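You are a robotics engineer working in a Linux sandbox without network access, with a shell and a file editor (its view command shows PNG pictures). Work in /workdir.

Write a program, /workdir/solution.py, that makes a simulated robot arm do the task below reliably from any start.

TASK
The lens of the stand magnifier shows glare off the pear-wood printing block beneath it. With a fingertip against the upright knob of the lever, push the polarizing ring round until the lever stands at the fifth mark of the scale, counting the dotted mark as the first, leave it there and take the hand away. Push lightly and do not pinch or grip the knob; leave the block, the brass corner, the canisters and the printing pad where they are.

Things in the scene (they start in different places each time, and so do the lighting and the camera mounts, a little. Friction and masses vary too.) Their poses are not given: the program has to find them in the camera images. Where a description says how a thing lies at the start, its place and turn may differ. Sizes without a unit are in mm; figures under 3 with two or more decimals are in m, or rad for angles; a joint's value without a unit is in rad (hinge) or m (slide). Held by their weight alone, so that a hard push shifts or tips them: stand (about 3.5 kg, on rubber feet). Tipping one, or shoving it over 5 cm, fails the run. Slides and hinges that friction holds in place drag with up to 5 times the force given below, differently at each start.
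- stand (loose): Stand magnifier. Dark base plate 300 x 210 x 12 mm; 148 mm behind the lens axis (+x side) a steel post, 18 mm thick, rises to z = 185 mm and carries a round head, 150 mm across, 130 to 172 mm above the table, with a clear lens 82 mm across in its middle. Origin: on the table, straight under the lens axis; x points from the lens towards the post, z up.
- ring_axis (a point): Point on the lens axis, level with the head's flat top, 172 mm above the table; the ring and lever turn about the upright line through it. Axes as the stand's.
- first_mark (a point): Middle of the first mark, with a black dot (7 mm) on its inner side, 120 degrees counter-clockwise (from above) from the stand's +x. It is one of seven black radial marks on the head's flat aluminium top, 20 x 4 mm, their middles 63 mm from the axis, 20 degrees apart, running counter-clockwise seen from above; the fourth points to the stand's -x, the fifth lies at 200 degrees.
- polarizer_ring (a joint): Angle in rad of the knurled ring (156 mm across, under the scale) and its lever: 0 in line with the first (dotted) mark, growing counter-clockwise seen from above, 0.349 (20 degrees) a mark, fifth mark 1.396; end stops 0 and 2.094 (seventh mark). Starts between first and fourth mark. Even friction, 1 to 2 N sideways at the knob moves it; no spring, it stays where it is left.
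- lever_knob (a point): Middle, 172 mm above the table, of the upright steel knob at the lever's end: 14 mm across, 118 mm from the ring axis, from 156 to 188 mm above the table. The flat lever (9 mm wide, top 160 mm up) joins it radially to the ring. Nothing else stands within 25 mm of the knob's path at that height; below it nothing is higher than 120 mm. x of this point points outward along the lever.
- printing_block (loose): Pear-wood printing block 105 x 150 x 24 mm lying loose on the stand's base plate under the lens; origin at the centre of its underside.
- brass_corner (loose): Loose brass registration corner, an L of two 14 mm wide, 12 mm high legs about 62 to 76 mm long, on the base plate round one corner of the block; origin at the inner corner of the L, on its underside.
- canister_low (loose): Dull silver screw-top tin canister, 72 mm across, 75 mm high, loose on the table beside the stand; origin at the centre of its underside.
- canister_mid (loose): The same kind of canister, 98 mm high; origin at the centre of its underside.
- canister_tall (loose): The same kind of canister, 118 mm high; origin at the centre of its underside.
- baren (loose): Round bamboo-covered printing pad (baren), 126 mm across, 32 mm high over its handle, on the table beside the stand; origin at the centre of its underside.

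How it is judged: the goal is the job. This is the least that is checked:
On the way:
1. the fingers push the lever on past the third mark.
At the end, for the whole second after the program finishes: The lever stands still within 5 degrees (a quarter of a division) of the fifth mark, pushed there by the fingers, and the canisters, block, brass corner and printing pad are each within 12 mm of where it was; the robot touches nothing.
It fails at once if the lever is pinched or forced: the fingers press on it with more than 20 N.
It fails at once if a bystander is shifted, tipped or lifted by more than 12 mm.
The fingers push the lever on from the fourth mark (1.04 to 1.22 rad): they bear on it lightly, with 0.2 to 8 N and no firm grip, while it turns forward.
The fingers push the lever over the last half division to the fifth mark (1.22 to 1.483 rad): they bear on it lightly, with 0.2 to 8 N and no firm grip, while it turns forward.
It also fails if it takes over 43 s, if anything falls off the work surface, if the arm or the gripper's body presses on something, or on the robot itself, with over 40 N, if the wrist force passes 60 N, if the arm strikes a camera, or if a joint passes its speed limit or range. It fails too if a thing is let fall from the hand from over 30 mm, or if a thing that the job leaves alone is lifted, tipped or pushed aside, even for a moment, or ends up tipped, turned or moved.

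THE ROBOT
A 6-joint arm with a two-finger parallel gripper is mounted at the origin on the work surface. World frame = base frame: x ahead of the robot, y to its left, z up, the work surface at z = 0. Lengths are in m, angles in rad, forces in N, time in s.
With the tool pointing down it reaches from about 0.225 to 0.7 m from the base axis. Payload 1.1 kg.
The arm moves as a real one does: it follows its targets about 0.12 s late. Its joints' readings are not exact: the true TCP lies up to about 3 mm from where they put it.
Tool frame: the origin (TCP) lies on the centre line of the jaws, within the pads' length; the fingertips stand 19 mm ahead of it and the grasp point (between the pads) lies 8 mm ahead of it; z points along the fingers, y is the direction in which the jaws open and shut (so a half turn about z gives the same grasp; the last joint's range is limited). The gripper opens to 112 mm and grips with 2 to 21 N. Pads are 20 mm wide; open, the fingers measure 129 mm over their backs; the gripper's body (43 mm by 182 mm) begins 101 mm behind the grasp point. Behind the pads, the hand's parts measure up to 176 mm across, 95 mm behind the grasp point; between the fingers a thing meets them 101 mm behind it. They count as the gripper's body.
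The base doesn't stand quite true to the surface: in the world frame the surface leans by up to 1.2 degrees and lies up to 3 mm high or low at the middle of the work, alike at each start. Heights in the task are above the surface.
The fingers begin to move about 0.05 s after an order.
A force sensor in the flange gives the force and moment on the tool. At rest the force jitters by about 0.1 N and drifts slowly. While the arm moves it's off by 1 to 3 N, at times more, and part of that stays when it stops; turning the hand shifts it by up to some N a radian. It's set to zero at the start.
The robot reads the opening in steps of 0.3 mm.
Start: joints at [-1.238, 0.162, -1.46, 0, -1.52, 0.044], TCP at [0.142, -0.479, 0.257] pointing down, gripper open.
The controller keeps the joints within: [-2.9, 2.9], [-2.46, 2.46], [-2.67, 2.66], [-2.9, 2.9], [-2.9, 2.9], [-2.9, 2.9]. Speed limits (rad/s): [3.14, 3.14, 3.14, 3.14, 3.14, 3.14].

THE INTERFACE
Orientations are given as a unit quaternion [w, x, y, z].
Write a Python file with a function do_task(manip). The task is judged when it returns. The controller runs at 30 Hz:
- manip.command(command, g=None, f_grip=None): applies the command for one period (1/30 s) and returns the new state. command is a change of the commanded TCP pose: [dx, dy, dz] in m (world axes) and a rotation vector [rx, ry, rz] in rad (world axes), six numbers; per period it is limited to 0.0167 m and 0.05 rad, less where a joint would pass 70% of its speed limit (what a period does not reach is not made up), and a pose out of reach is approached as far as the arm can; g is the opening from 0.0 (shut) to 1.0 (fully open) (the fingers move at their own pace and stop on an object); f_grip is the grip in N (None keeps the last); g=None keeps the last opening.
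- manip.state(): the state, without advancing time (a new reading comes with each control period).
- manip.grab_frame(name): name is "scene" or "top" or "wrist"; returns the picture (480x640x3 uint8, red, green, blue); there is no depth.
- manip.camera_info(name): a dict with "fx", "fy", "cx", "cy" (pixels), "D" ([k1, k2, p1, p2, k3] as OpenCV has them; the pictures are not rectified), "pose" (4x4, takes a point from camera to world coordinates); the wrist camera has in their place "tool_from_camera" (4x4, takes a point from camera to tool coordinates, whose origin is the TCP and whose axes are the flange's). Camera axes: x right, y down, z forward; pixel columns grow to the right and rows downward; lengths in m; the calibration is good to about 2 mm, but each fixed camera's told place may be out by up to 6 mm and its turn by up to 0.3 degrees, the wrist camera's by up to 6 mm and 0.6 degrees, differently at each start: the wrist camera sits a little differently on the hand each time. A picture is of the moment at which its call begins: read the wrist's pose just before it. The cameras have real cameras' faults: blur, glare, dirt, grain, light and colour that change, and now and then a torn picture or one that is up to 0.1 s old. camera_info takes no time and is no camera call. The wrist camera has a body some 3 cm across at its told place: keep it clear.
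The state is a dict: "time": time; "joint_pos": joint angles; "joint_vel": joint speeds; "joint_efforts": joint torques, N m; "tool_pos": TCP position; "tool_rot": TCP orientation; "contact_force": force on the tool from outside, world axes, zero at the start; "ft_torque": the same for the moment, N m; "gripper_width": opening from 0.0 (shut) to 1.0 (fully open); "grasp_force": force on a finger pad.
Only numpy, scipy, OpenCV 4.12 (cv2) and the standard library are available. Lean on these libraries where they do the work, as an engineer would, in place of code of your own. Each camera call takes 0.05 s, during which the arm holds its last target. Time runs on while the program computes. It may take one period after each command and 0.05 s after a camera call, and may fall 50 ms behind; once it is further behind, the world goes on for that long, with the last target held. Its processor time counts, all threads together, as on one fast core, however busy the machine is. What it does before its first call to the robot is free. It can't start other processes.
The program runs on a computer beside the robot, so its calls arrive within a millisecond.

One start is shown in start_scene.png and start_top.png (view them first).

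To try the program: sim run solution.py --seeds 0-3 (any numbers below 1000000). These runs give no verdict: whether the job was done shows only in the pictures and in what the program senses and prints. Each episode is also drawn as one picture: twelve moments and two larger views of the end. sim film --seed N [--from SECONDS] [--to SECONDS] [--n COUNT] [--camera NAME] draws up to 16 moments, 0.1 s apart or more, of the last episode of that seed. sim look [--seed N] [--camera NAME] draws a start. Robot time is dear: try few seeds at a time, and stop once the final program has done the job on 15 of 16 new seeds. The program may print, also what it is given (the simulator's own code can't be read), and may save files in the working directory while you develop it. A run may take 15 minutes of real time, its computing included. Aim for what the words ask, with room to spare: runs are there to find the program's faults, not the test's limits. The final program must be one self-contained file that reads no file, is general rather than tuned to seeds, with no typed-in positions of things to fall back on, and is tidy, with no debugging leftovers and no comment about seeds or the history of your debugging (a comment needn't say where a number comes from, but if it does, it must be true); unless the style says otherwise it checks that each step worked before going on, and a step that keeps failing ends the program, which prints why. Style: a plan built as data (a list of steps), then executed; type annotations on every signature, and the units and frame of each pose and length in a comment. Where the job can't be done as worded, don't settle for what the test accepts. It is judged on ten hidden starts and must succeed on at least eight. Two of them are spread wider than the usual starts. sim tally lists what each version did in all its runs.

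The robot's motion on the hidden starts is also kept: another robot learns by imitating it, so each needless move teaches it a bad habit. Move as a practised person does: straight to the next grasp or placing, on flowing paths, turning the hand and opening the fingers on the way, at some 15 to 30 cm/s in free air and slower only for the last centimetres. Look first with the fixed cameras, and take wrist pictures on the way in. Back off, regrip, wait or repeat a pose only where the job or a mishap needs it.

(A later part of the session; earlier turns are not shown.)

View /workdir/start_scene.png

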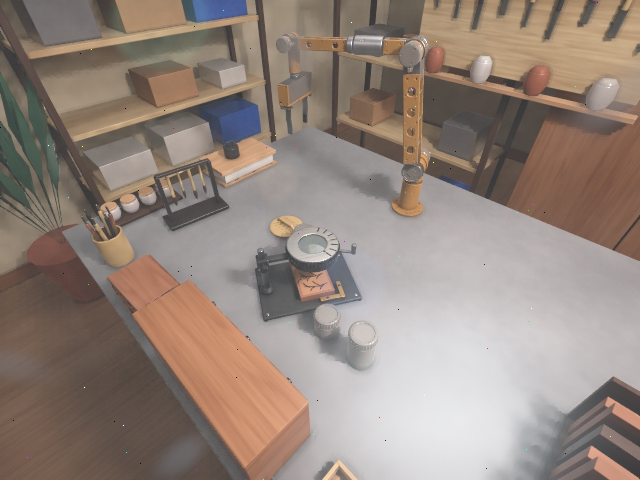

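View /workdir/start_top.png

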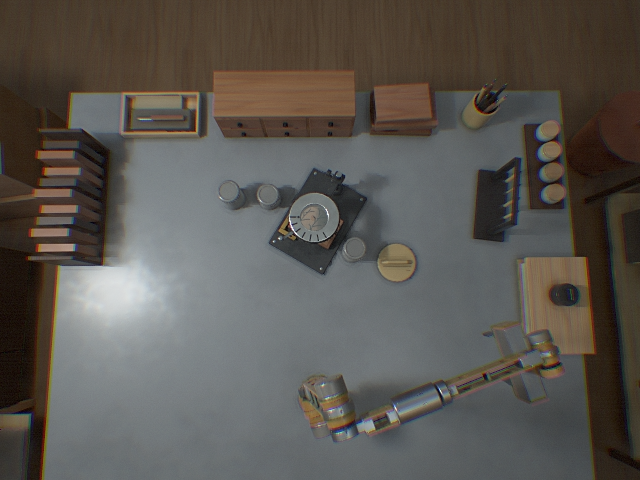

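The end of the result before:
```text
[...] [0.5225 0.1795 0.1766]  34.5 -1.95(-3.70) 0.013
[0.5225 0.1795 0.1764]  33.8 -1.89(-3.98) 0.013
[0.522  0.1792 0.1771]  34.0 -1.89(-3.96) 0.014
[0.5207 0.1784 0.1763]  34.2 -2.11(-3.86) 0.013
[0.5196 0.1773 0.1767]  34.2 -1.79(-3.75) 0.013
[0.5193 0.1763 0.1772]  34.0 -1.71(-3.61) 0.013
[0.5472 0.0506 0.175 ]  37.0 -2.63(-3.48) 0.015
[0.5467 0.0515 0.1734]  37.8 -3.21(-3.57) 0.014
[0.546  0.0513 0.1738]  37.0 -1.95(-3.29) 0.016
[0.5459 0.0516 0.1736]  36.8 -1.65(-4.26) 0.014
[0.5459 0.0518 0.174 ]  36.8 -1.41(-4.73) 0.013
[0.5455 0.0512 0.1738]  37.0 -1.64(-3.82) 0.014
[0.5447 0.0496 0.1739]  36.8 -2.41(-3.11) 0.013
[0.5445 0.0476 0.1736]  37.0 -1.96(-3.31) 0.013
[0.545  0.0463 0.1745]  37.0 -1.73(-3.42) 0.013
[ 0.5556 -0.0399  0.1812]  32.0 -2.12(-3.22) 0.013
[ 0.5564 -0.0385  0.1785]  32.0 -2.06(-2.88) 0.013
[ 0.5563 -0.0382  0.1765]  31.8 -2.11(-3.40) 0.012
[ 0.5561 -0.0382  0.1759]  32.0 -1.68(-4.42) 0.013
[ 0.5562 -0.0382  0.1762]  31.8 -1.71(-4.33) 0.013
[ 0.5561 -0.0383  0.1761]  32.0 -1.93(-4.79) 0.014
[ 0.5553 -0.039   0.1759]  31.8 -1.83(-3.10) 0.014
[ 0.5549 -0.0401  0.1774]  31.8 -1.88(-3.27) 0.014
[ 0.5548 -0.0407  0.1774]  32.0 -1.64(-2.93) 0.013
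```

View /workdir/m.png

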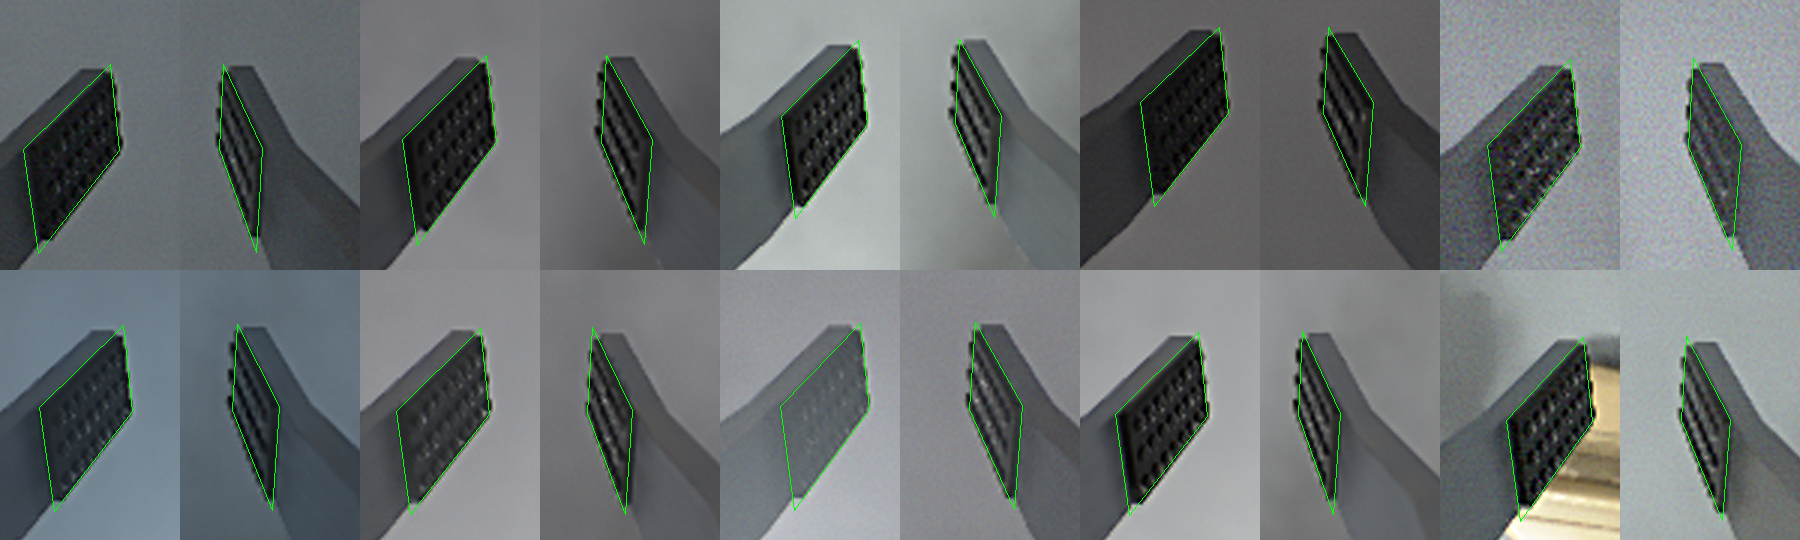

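```bash
cd /workdir; cat > wrap_tail.py <<'E'

import pickle, os
_real = do_task
class _Rec:
    def __init__(s, m): s.m=m; s.log=[]; s.fr=[]
    def state(s): return s.m.state()
    def camera_info(s,n): return s.m.camera_info(n)
    def grab_frame(s,n):
        st=s.m.state(); f=s.m.grab_frame(n); s.fr.append((n,f,st)); return f
    def command(s,c,g=None,f_grip=None):
        st=s.m.command(c,g=g,f_grip=f_grip); s.log.append((np.array(c),st)); return st
_looks=[]
_ol=Job.look
def _look(self,*a,**k):
    r=_ol(self,*a,**k); _looks.append((self.arm.time,r,self.mount.copy()))
    print(f't{self.arm.time:.2f} c{np.round(r.centre*1e3,1)} z{np.degrees(r.zero):.1f} lev{np.degrees(r.lever):.1f} exp{np.degrees(a[0]):.1f} trim{np.round(self.arm.trim[:3]*1e3,1)}'); return r
Job.look=_look
def do_task(manip):
    r=_Rec(manip)
    try: _real(r)
    finally:
        os.makedirs('rec',exist_ok=True)
        c=_looks[0][1].centre if _looks else (0,0)
        nm=f'rec/{c[0]*1e3:.0f}_{c[1]*1e3:.0f}.pkl'; print(nm,'frames',len(r.fr))
        pickle.dump(dict(log=r.log,fr=r.fr,looks=[(t,s.centre,s.zero,s.lever,m) for t,s,m in _looks],info={n:manip.camera_info(n) for n in('top','scene','wrist')}),open(nm,'wb'))
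E
cat solution.py wrap_tail.py > dev.py; sim run dev.py --seeds 0-2
cat > plot.py <<'E'
import pickle,sys,numpy as np
o=pickle.load(open(sys.argv[1],'rb')); np.set_printoptions(precision=1,suppress=True,linewidth=200)
_,c,z,_,_=o['looks'][1]; L=o['log']
for k in range(1,len(L),3):
    s=L[k][1]; p=s['tool_pos']-c; a=np.arctan2(p[1],p[0]); f=s['contact_force']; b=a+.14
    v=np.linalg.norm(s['tool_pos']-L[k-1][1]['tool_pos'])/(s['time']-L[k-1][1]['time'])
    print(f"{s['time']:.2f} v{v*100:5.1f} r{np.hypot(*p[:2])*1e3:6.1f} a{(np.degrees(a-z)+180)%360-180+8:6.1f} z{p[2]*1e3:5.1f} Fr{f[0]*np.cos(b)+f[1]*np.sin(b):5.1f} Ft{-f[0]*np.sin(b)+f[1]*np.cos(b):5.1f} Fz{f[2]:5.1f} w{s['gripper_width']*112:.1f} g{s['grasp_force']:.1f}")
E
```

```text
seed 0: ran (8.92 s)
  peaks (forces smoothed over 0.04 s; joint_speed as a share of its limit): {'wrist_N': 5.65, 'joint_speed': 0.3}
  printed:
    t3.20 c[559.  -39.9 173.3] z79.9 lev31.7 exp31.2 trim[ 0.5  0.3 -1.1]
    t3.62 c[558.7 -39.9 173.3] z79.8 lev31.7 exp31.7 trim[ 2.   1.3 -2.3]
    t6.47 c[557.8 -40.5 174.4] z80.1 lev80.0 exp80.0 trim[ 2.2 -1.1 -0.2]
    t7.62 c[557.6 -39.9 173.5] z80.1 lev80.2 exp80.0 trim[ 1.   2.7 -2.9]
    Done: the lever stands +0.2 degrees from the fifth mark.
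    rec/559_-40.pkl frames 7
seed 1: ran (9.05 s)
  peaks (forces smoothed over 0.04 s; joint_speed as a share of its limit): {'wrist_N': 2.72, 'joint_speed': 0.28}
  printed:
    t3.40 c[523.2 174.8 174.8] z144.3 lev34.0 exp34.0 trim[ 0.4  0.4 -1. ]
    t3.82 c[523.1 174.7 174. ] z144.5 lev33.7 exp34.0 trim[ 1.8  2.3 -2.3]
    t6.60 c[523.5 174.5 175.3] z144.8 lev79.0 exp80.0 trim[ 3.8  2.2 -0.7]
    t7.75 c[523.4 174.  175.4] z144.4 lev80.0 exp79.0 trim[ 1.1  2.  -2.8]
    Done: the lever stands -0.0 degrees from the fifth mark.
    rec/523_175.pkl frames 7
seed 2: ran (8.85 s)
  peaks (forces smoothed over 0.04 s; joint_speed as a share of its limit): {'wrist_N': 2.83, 'joint_speed': 0.26}
  printed:
    t3.30 c[548.1  47.5 175.1] z106.5 lev36.8 exp35.5 trim[ 0.6  0.4 -1.2]
    t3.72 c[548.1  47.5 175.1] z106.5 lev37.0 exp36.8 trim[ 2.   1.9 -2.5]
    t6.40 c[549.   47.1 175.7] z106.6 lev79.5 exp80.0 trim[ 1.6  1.7 -1.2]
    t7.55 c[548.9  46.7 174.9] z106.8 lev79.7 exp79.5 trim[ 1.7  2.2 -3. ]
    Done: the lever stands -0.3 degrees from the fifth mark.
    rec/548_48.pkl frames 7
seed 0 drawn, picture: /workdir/pics/film_18_0.png
seed 1 drawn, picture: /workdir/pics/film_18_1.png
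seed 2 drawn, picture: /workdir/pics/film_18_2.png
3 run
```

```bash
cd /workdir; python3 plot.py rec/559_-40.pkl; python3 plot.py rec/523_175.pkl | tail -42
cat > ends.py <<'E'
import pickle,sys,numpy as np,cv2
t=[]
for f in sys.argv[1:]:
    fr=[x for x in pickle.load(open(f,'rb'))['fr'] if x[0]=='wrist']
    t.append(np.hstack([fr[i][1][40:360,120:480] for i in (1,2,-2,-1)]))
cv2.imwrite('m.png',np.vstack(t)[...,::-1])
E
python3 ends.py rec/*.pkl
```

View /workdir/m.png

View /workdir/pics/film_18_0.png

```text
0.22 v  0.1 r 602.5 a 154.7 z 81.2 Fr -0.0 Ft -0.1 Fz  0.1 w111.4 g0.0
0.32 v  0.5 r 602.4 a 154.7 z 81.4 Fr  0.5 Ft  0.2 Fz  0.1 w101.6 g0.0
0.42 v  2.3 r 601.6 a 154.7 z 82.8 Fr  0.6 Ft -0.3 Fz -0.2 w88.7 g0.0
0.52 v  5.9 r 597.3 a 154.6 z 83.4 Fr  0.4 Ft  0.3 Fz -0.7 w75.3 g0.0
0.62 v 14.6 r 586.8 a 154.4 z 83.0 Fr  0.5 Ft -0.2 Fz -0.3 w61.9 g0.0
0.72 v 19.3 r 569.3 a 154.2 z 82.6 Fr  0.8 Ft -0.3 Fz -0.6 w48.5 g0.0
0.82 v 23.5 r 547.3 a 153.9 z 82.3 Fr  1.1 Ft -0.9 Fz  0.3 w34.8 g0.0
0.92 v 26.3 r 522.0 a 153.6 z 81.9 Fr  0.6 Ft  0.2 Fz -1.1 w21.4 g0.0
1.02 v 28.5 r 494.4 a 153.1 z 81.4 Fr -0.0 Ft  0.4 Fz -0.5 w8.0 g0.0
1.12 v 26.1 r 467.0 a 152.6 z 80.9 Fr  0.1 Ft -1.0 Fz -0.4 w2.8 g0.0
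1.22 v 27.3 r 440.2 a 152.0 z 80.3 Fr -0.8 Ft  0.6 Fz -1.0 w2.3 g0.0
1.32 v 26.8 r 413.8 a 151.3 z 79.8 Fr  0.6 Ft -1.0 Fz -1.0 w2.3 g0.0
1.42 v 26.9 r 387.3 a 150.6 z 79.2 Fr  0.3 Ft -0.5 Fz -1.0 w2.3 g0.0
1.52 v 26.9 r 361.0 a 149.7 z 78.6 Fr -0.5 Ft -0.3 Fz -0.2 w2.3 g0.0
1.62 v 26.9 r 334.8 a 148.7 z 78.1 Fr -0.0 Ft -0.2 Fz  0.4 w2.3 g0.0
1.72 v 26.9 r 308.7 a 147.5 z 77.5 Fr -1.3 Ft -0.3 Fz -0.6 w2.3 g0.0
1.82 v 26.8 r 282.8 a 146.1 z 77.3 Fr -0.1 Ft -0.0 Fz -0.7 w2.3 g0.0
1.92 v 26.7 r 257.8 a 144.1 z 75.7 Fr -0.6 Ft  0.6 Fz -0.1 w2.3 g0.0
2.02 v 26.7 r 232.7 a 141.9 z 74.8 Fr  0.2 Ft -0.1 Fz -0.0 w2.3 g0.0
2.12 v 26.7 r 207.8 a 139.3 z 74.2 Fr  0.8 Ft -0.2 Fz  0.4 w2.3 g0.0
2.22 v 26.9 r 183.4 a 136.0 z 73.7 Fr  1.5 Ft -0.0 Fz -0.4 w2.3 g0.0
2.32 v 26.8 r 159.8 a 131.7 z 73.2 Fr -0.2 Ft -0.6 Fz  0.7 w2.3 g0.0
2.42 v 26.9 r 137.3 a 126.0 z 72.7 Fr -0.2 Ft  0.1 Fz -0.4 w2.3 g0.0
2.52 v 26.9 r 116.8 a 118.2 z 72.2 Fr  0.4 Ft  0.3 Fz -0.3 w2.3 g0.0
2.62 v 27.1 r  99.1 a 107.3 z 71.7 Fr -0.1 Ft  0.1 Fz -0.4 w2.3 g0.0
2.72 v 26.9 r  86.4 a  92.5 z 71.2 Fr -0.0 Ft -1.5 Fz -1.3 w2.3 g0.0
2.82 v 26.6 r  81.1 a  74.5 z 70.7 Fr -0.4 Ft -0.3 Fz -0.1 w2.3 g0.0
2.92 v 24.6 r  84.1 a  56.9 z 70.2 Fr -0.4 Ft -1.1 Fz -0.6 w2.3 g0.0
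3.02 v 20.6 r  92.6 a  43.6 z 69.6 Fr -1.0 Ft  0.8 Fz  0.5 w2.3 g0.0
3.12 v 15.3 r 102.1 a  35.2 z 69.2 Fr -0.3 Ft -0.7 Fz -0.7 w2.3 g0.0
3.27 v  5.1 r 110.7 a  29.0 z 68.7 Fr -0.3 Ft -0.1 Fz  0.4 w2.3 g0.0
3.37 v  4.1 r 113.7 a  26.5 z 68.2 Fr -0.7 Ft  0.4 Fz -0.2 w2.3 g0.0
3.47 v  3.3 r 115.0 a  25.5 z 66.3 Fr  0.7 Ft  0.4 Fz  0.0 w2.3 g0.0
3.57 v  4.0 r 116.3 a  24.2 z 63.8 Fr -0.4 Ft  0.0 Fz  0.5 w2.3 g0.0
3.72 v  9.9 r 117.6 a  23.8 z 53.6 Fr -0.0 Ft -0.3 Fz  0.4 w2.3 g0.0
3.82 v 13.0 r 118.1 a  24.4 z 40.4 Fr -0.3 Ft -1.4 Fz -0.0 w2.3 g0.0
3.92 v 10.3 r 118.5 a  24.8 z 29.1 Fr  0.5 Ft -0.4 Fz -1.0 w2.3 g0.0
4.02 v  7.0 r 118.7 a  24.9 z 20.9 Fr  1.1 Ft  0.0 Fz -0.1 w2.3 g0.0
4.12 v  3.7 r 118.9 a  24.9 z 16.0 Fr -0.6 Ft -0.5 Fz -0.2 w2.3 g0.0
4.22 v  1.2 r 119.0 a  24.9 z 14.0 Fr  0.2 Ft -1.0 Fz  0.2 w2.3 g0.0
4.32 v  1.9 r 119.1 a  25.2 z 12.7 Fr  0.4 Ft -0.5 Fz -0.3 w2.3 g0.0
4.42 v  2.8 r 119.1 a  26.3 z 11.2 Fr  0.7 Ft -0.2 Fz -0.5 w2.3 g0.0
4.52 v  4.1 r 119.1 a  28.0 z 11.7 Fr  0.1 Ft -0.1 Fz -0.4 w2.3 g0.0
4.62 v  5.6 r 119.2 a  30.4 z 12.3 Fr  0.2 Ft  0.6 Fz -0.4 w2.3 g0.0
4.72 v  1.7 r 119.5 a  32.6 z 12.8 Fr -0.2 Ft -3.7 Fz -2.3 w2.3 g1.7
4.82 v  6.7 r 119.7 a  35.6 z 12.7 Fr -0.7 Ft -3.2 Fz -3.2 w2.3 g1.7
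4.92 v  7.4 r 119.7 a  39.1 z 12.5 Fr -0.3 Ft -3.4 Fz -2.9 w2.3 g1.7
5.02 v  7.5 r 119.7 a  42.7 z 12.4 Fr -0.4 Ft -2.4 Fz -3.8 w2.3 g1.7
5.12 v  7.6 r 119.7 a  46.3 z 12.2 Fr  0.5 Ft -1.6 Fz -4.4 w2.3 g1.7
5.22 v  7.2 r 119.9 a  49.8 z 12.3 Fr  0.0 Ft -2.1 Fz -3.2 w2.3 g1.8
5.32 v  7.3 r 120.0 a  53.3 z 12.4 Fr  1.0 Ft -1.9 Fz -5.5 w2.3 g1.8
5.42 v  7.0 r 120.1 a  56.7 z 12.6 Fr  2.3 Ft -1.4 Fz -4.6 w2.3 g1.8
5.52 v  7.3 r 120.2 a  60.2 z 12.5 Fr  2.0 Ft -0.4 Fz -3.7 w2.3 g1.8
5.62 v  7.1 r 120.3 a  63.6 z 12.5 Fr  3.4 Ft -1.1 Fz -3.9 w2.3 g1.8
5.72 v  7.2 r 120.3 a  67.0 z 12.4 Fr  2.4 Ft -1.0 Fz -4.0 w2.3 g1.8
5.82 v  7.1 r 120.4 a  70.4 z 12.4 Fr  3.6 Ft -1.0 Fz -4.2 w2.3 g1.8
5.92 v  6.3 r 120.4 a  73.5 z 12.5 Fr  3.6 Ft -0.4 Fz -4.1 w2.3 g1.8
6.02 v  5.0 r 120.4 a  76.2 z 12.5 Fr  5.5 Ft -1.0 Fz -4.1 w2.3 g1.8
6.12 v  3.4 r 120.4 a  78.0 z 12.4 Fr  5.7 Ft -0.8 Fz -4.5 w2.3 g1.8
6.22 v  2.6 r 119.9 a  79.2 z 13.1 Fr  5.4 Ft  0.0 Fz -3.5 w2.3 g1.8
6.32 v  1.8 r 119.3 a  80.0 z 14.1 Fr  6.3 Ft -0.6 Fz -3.5 w2.3 g1.7
6.42 v  1.3 r 118.7 a  80.7 z 14.7 Fr  6.7 Ft -0.8 Fz -3.4 w2.3 g1.7
6.57 v  0.6 r 118.5 a  81.2 z 14.8 Fr  6.6 Ft -0.3 Fz -4.0 w2.3 g1.7
6.67 v  0.1 r 118.3 a  81.3 z 14.9 Fr  6.3 Ft -0.3 Fz -3.0 w2.3 g1.5
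6.77 v  3.1 r 117.5 a  80.9 z 16.3 Fr  5.1 Ft  3.7 Fz -0.7 w2.3 g0.0
6.87 v  6.9 r 115.3 a  78.6 z 19.2 Fr  5.2 Ft  3.1 Fz -0.3 w2.3 g0.0
6.97 v  9.8 r 117.1 a  76.3 z 25.8 Fr  4.7 Ft  4.1 Fz -0.8 w2.3 g0.0
7.07 v 15.4 r 120.5 a  74.0 z 37.6 Fr  5.7 Ft  2.0 Fz -0.8 w2.3 g0.0
7.17 v 18.0 r 120.2 a  73.9 z 55.1 Fr  4.4 Ft  2.6 Fz  0.7 w2.3 g0.0
7.27 v 15.1 r 120.3 a  73.5 z 71.6 Fr  5.2 Ft  3.1 Fz -0.0 w2.3 g0.0
7.37 v  8.7 r 120.5 a  73.6 z 82.6 Fr  4.4 Ft  3.2 Fz  0.0 w2.3 g0.0
7.47 v  3.1 r 121.2 a  73.8 z 87.3 Fr  3.8 Ft  3.8 Fz -0.5 w2.3 g0.0
7.57 v  0.8 r 122.0 a  74.0 z 88.2 Fr  3.9 Ft  3.2 Fz -0.4 w2.3 g0.0
3.47 v  6.3 r 123.7 a  29.4 z 67.6 Fr -1.4 Ft -4.3 Fz  0.3 w2.3 g0.0
3.57 v  5.2 r 122.0 a  26.2 z 67.2 Fr -0.8 Ft -5.0 Fz -0.7 w2.3 g0.0
3.67 v  2.4 r 120.8 a  25.4 z 65.6 Fr -0.6 Ft -4.7 Fz -0.3 w2.3 g0.0
3.77 v  3.2 r 119.1 a  24.9 z 63.9 Fr -0.6 Ft -5.6 Fz -0.2 w2.3 g0.0
3.92 v 10.1 r 118.2 a  25.7 z 53.7 Fr -0.8 Ft -5.5 Fz  0.5 w2.3 g0.0
4.02 v 12.8 r 118.7 a  26.4 z 40.7 Fr -0.7 Ft -5.1 Fz -0.2 w2.3 g0.0
4.12 v 10.5 r 119.1 a  26.8 z 29.4 Fr -1.7 Ft -4.6 Fz  0.6 w2.3 g0.0
4.22 v  7.2 r 119.3 a  27.0 z 21.1 Fr -1.0 Ft -4.2 Fz -0.2 w2.3 g0.0
4.32 v  3.8 r 119.3 a  27.0 z 16.2 Fr -1.4 Ft -4.8 Fz  0.1 w2.3 g0.0
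4.42 v  1.4 r 119.2 a  27.0 z 14.1 Fr -1.0 Ft -4.7 Fz  0.1 w2.3 g0.0
4.52 v  1.4 r 119.1 a  27.3 z 13.2 Fr -1.5 Ft -4.8 Fz  0.2 w2.3 g0.0
4.62 v  2.9 r 119.2 a  28.2 z 11.9 Fr -1.2 Ft -4.9 Fz  0.3 w2.3 g0.0
4.72 v  4.1 r 119.1 a  30.0 z 11.9 Fr -1.6 Ft -5.5 Fz -0.1 w2.3 g0.0
4.82 v  5.5 r 119.1 a  32.4 z 12.1 Fr -1.8 Ft -5.7 Fz -0.2 w2.3 g0.0
4.92 v  4.6 r 119.1 a  35.1 z 12.3 Fr -1.4 Ft -8.0 Fz -1.6 w2.3 g0.9
5.02 v  6.7 r 119.2 a  38.2 z 12.3 Fr -2.3 Ft -7.4 Fz -0.5 w2.3 g0.9
5.12 v  7.1 r 119.2 a  41.6 z 12.2 Fr -2.9 Ft -7.8 Fz -1.4 w2.3 g0.9
5.22 v  7.2 r 119.2 a  45.1 z 12.1 Fr -3.0 Ft -8.4 Fz -2.0 w2.3 g0.9
5.32 v  7.2 r 119.2 a  48.5 z 12.2 Fr -2.6 Ft -8.0 Fz -1.2 w2.3 g0.9
5.42 v  7.1 r 119.2 a  51.9 z 12.3 Fr -3.2 Ft -7.5 Fz -2.5 w2.3 g0.9
5.52 v  7.1 r 119.3 a  55.4 z 12.5 Fr -3.6 Ft -8.0 Fz -1.1 w2.3 g0.9
5.62 v  7.1 r 119.3 a  58.8 z 12.5 Fr -3.4 Ft -8.5 Fz -2.0 w2.3 g0.9
5.72 v  7.1 r 119.3 a  62.2 z 12.6 Fr -3.5 Ft -8.2 Fz -2.6 w2.3 g0.9
5.82 v  7.0 r 119.5 a  65.6 z 12.7 Fr -4.8 Ft -8.3 Fz -2.1 w2.3 g0.9
5.92 v  7.0 r 120.1 a  69.0 z 12.9 Fr -4.9 Ft -8.6 Fz -1.2 w2.3 g0.9
6.02 v  6.6 r 120.3 a  72.2 z 13.0 Fr -5.8 Ft -8.2 Fz -1.2 w2.3 g0.8
6.12 v  5.6 r 120.3 a  75.0 z 13.0 Fr -5.7 Ft -8.1 Fz -1.0 w2.3 g0.8
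6.22 v  4.1 r 120.2 a  77.2 z 13.0 Fr -5.7 Ft -8.2 Fz -0.1 w2.3 g0.8
6.32 v  2.5 r 120.2 a  78.7 z 13.0 Fr -5.2 Ft -8.1 Fz -1.5 w2.3 g0.8
6.42 v  1.3 r 120.2 a  79.5 z 13.3 Fr -5.5 Ft -7.7 Fz -1.4 w2.3 g0.8
6.52 v  0.9 r 120.5 a  79.8 z 14.0 Fr -4.8 Ft -7.3 Fz -1.5 w2.3 g0.8
6.67 v  1.5 r 119.7 a  80.4 z 14.2 Fr -3.6 Ft -7.6 Fz -0.1 w2.3 g0.8
6.77 v  0.6 r 118.8 a  80.6 z 14.6 Fr -3.4 Ft -7.1 Fz -0.2 w2.3 g0.8
6.87 v  3.4 r 116.6 a  80.4 z 15.1 Fr -5.4 Ft -5.8 Fz -0.4 w2.3 g0.0
6.97 v  5.3 r 115.5 a  79.2 z 17.6 Fr -5.1 Ft -5.7 Fz  0.5 w2.3 g0.0
7.07 v  8.4 r 118.6 a  76.9 z 22.1 Fr -4.7 Ft -5.0 Fz -0.2 w2.3 g0.0
7.17 v 14.6 r 123.3 a  74.2 z 31.6 Fr -4.0 Ft -7.1 Fz -1.4 w2.3 g0.0
7.27 v 18.3 r 122.1 a  73.9 z 48.6 Fr -3.6 Ft -5.5 Fz -0.5 w2.3 g0.0
7.37 v 16.6 r 121.0 a  73.8 z 66.2 Fr -3.6 Ft -6.2 Fz  0.9 w2.3 g0.0
7.47 v 11.1 r 120.9 a  73.7 z 79.3 Fr -4.2 Ft -5.6 Fz  0.8 w2.3 g0.0
7.57 v  4.7 r 121.1 a  73.7 z 86.1 Fr -3.9 Ft -6.5 Fz  0.1 w2.3 g0.0
7.67 v  1.1 r 121.5 a  73.8 z 88.0 Fr -4.4 Ft -5.6 Fz -0.3 w2.3 g0.0
```

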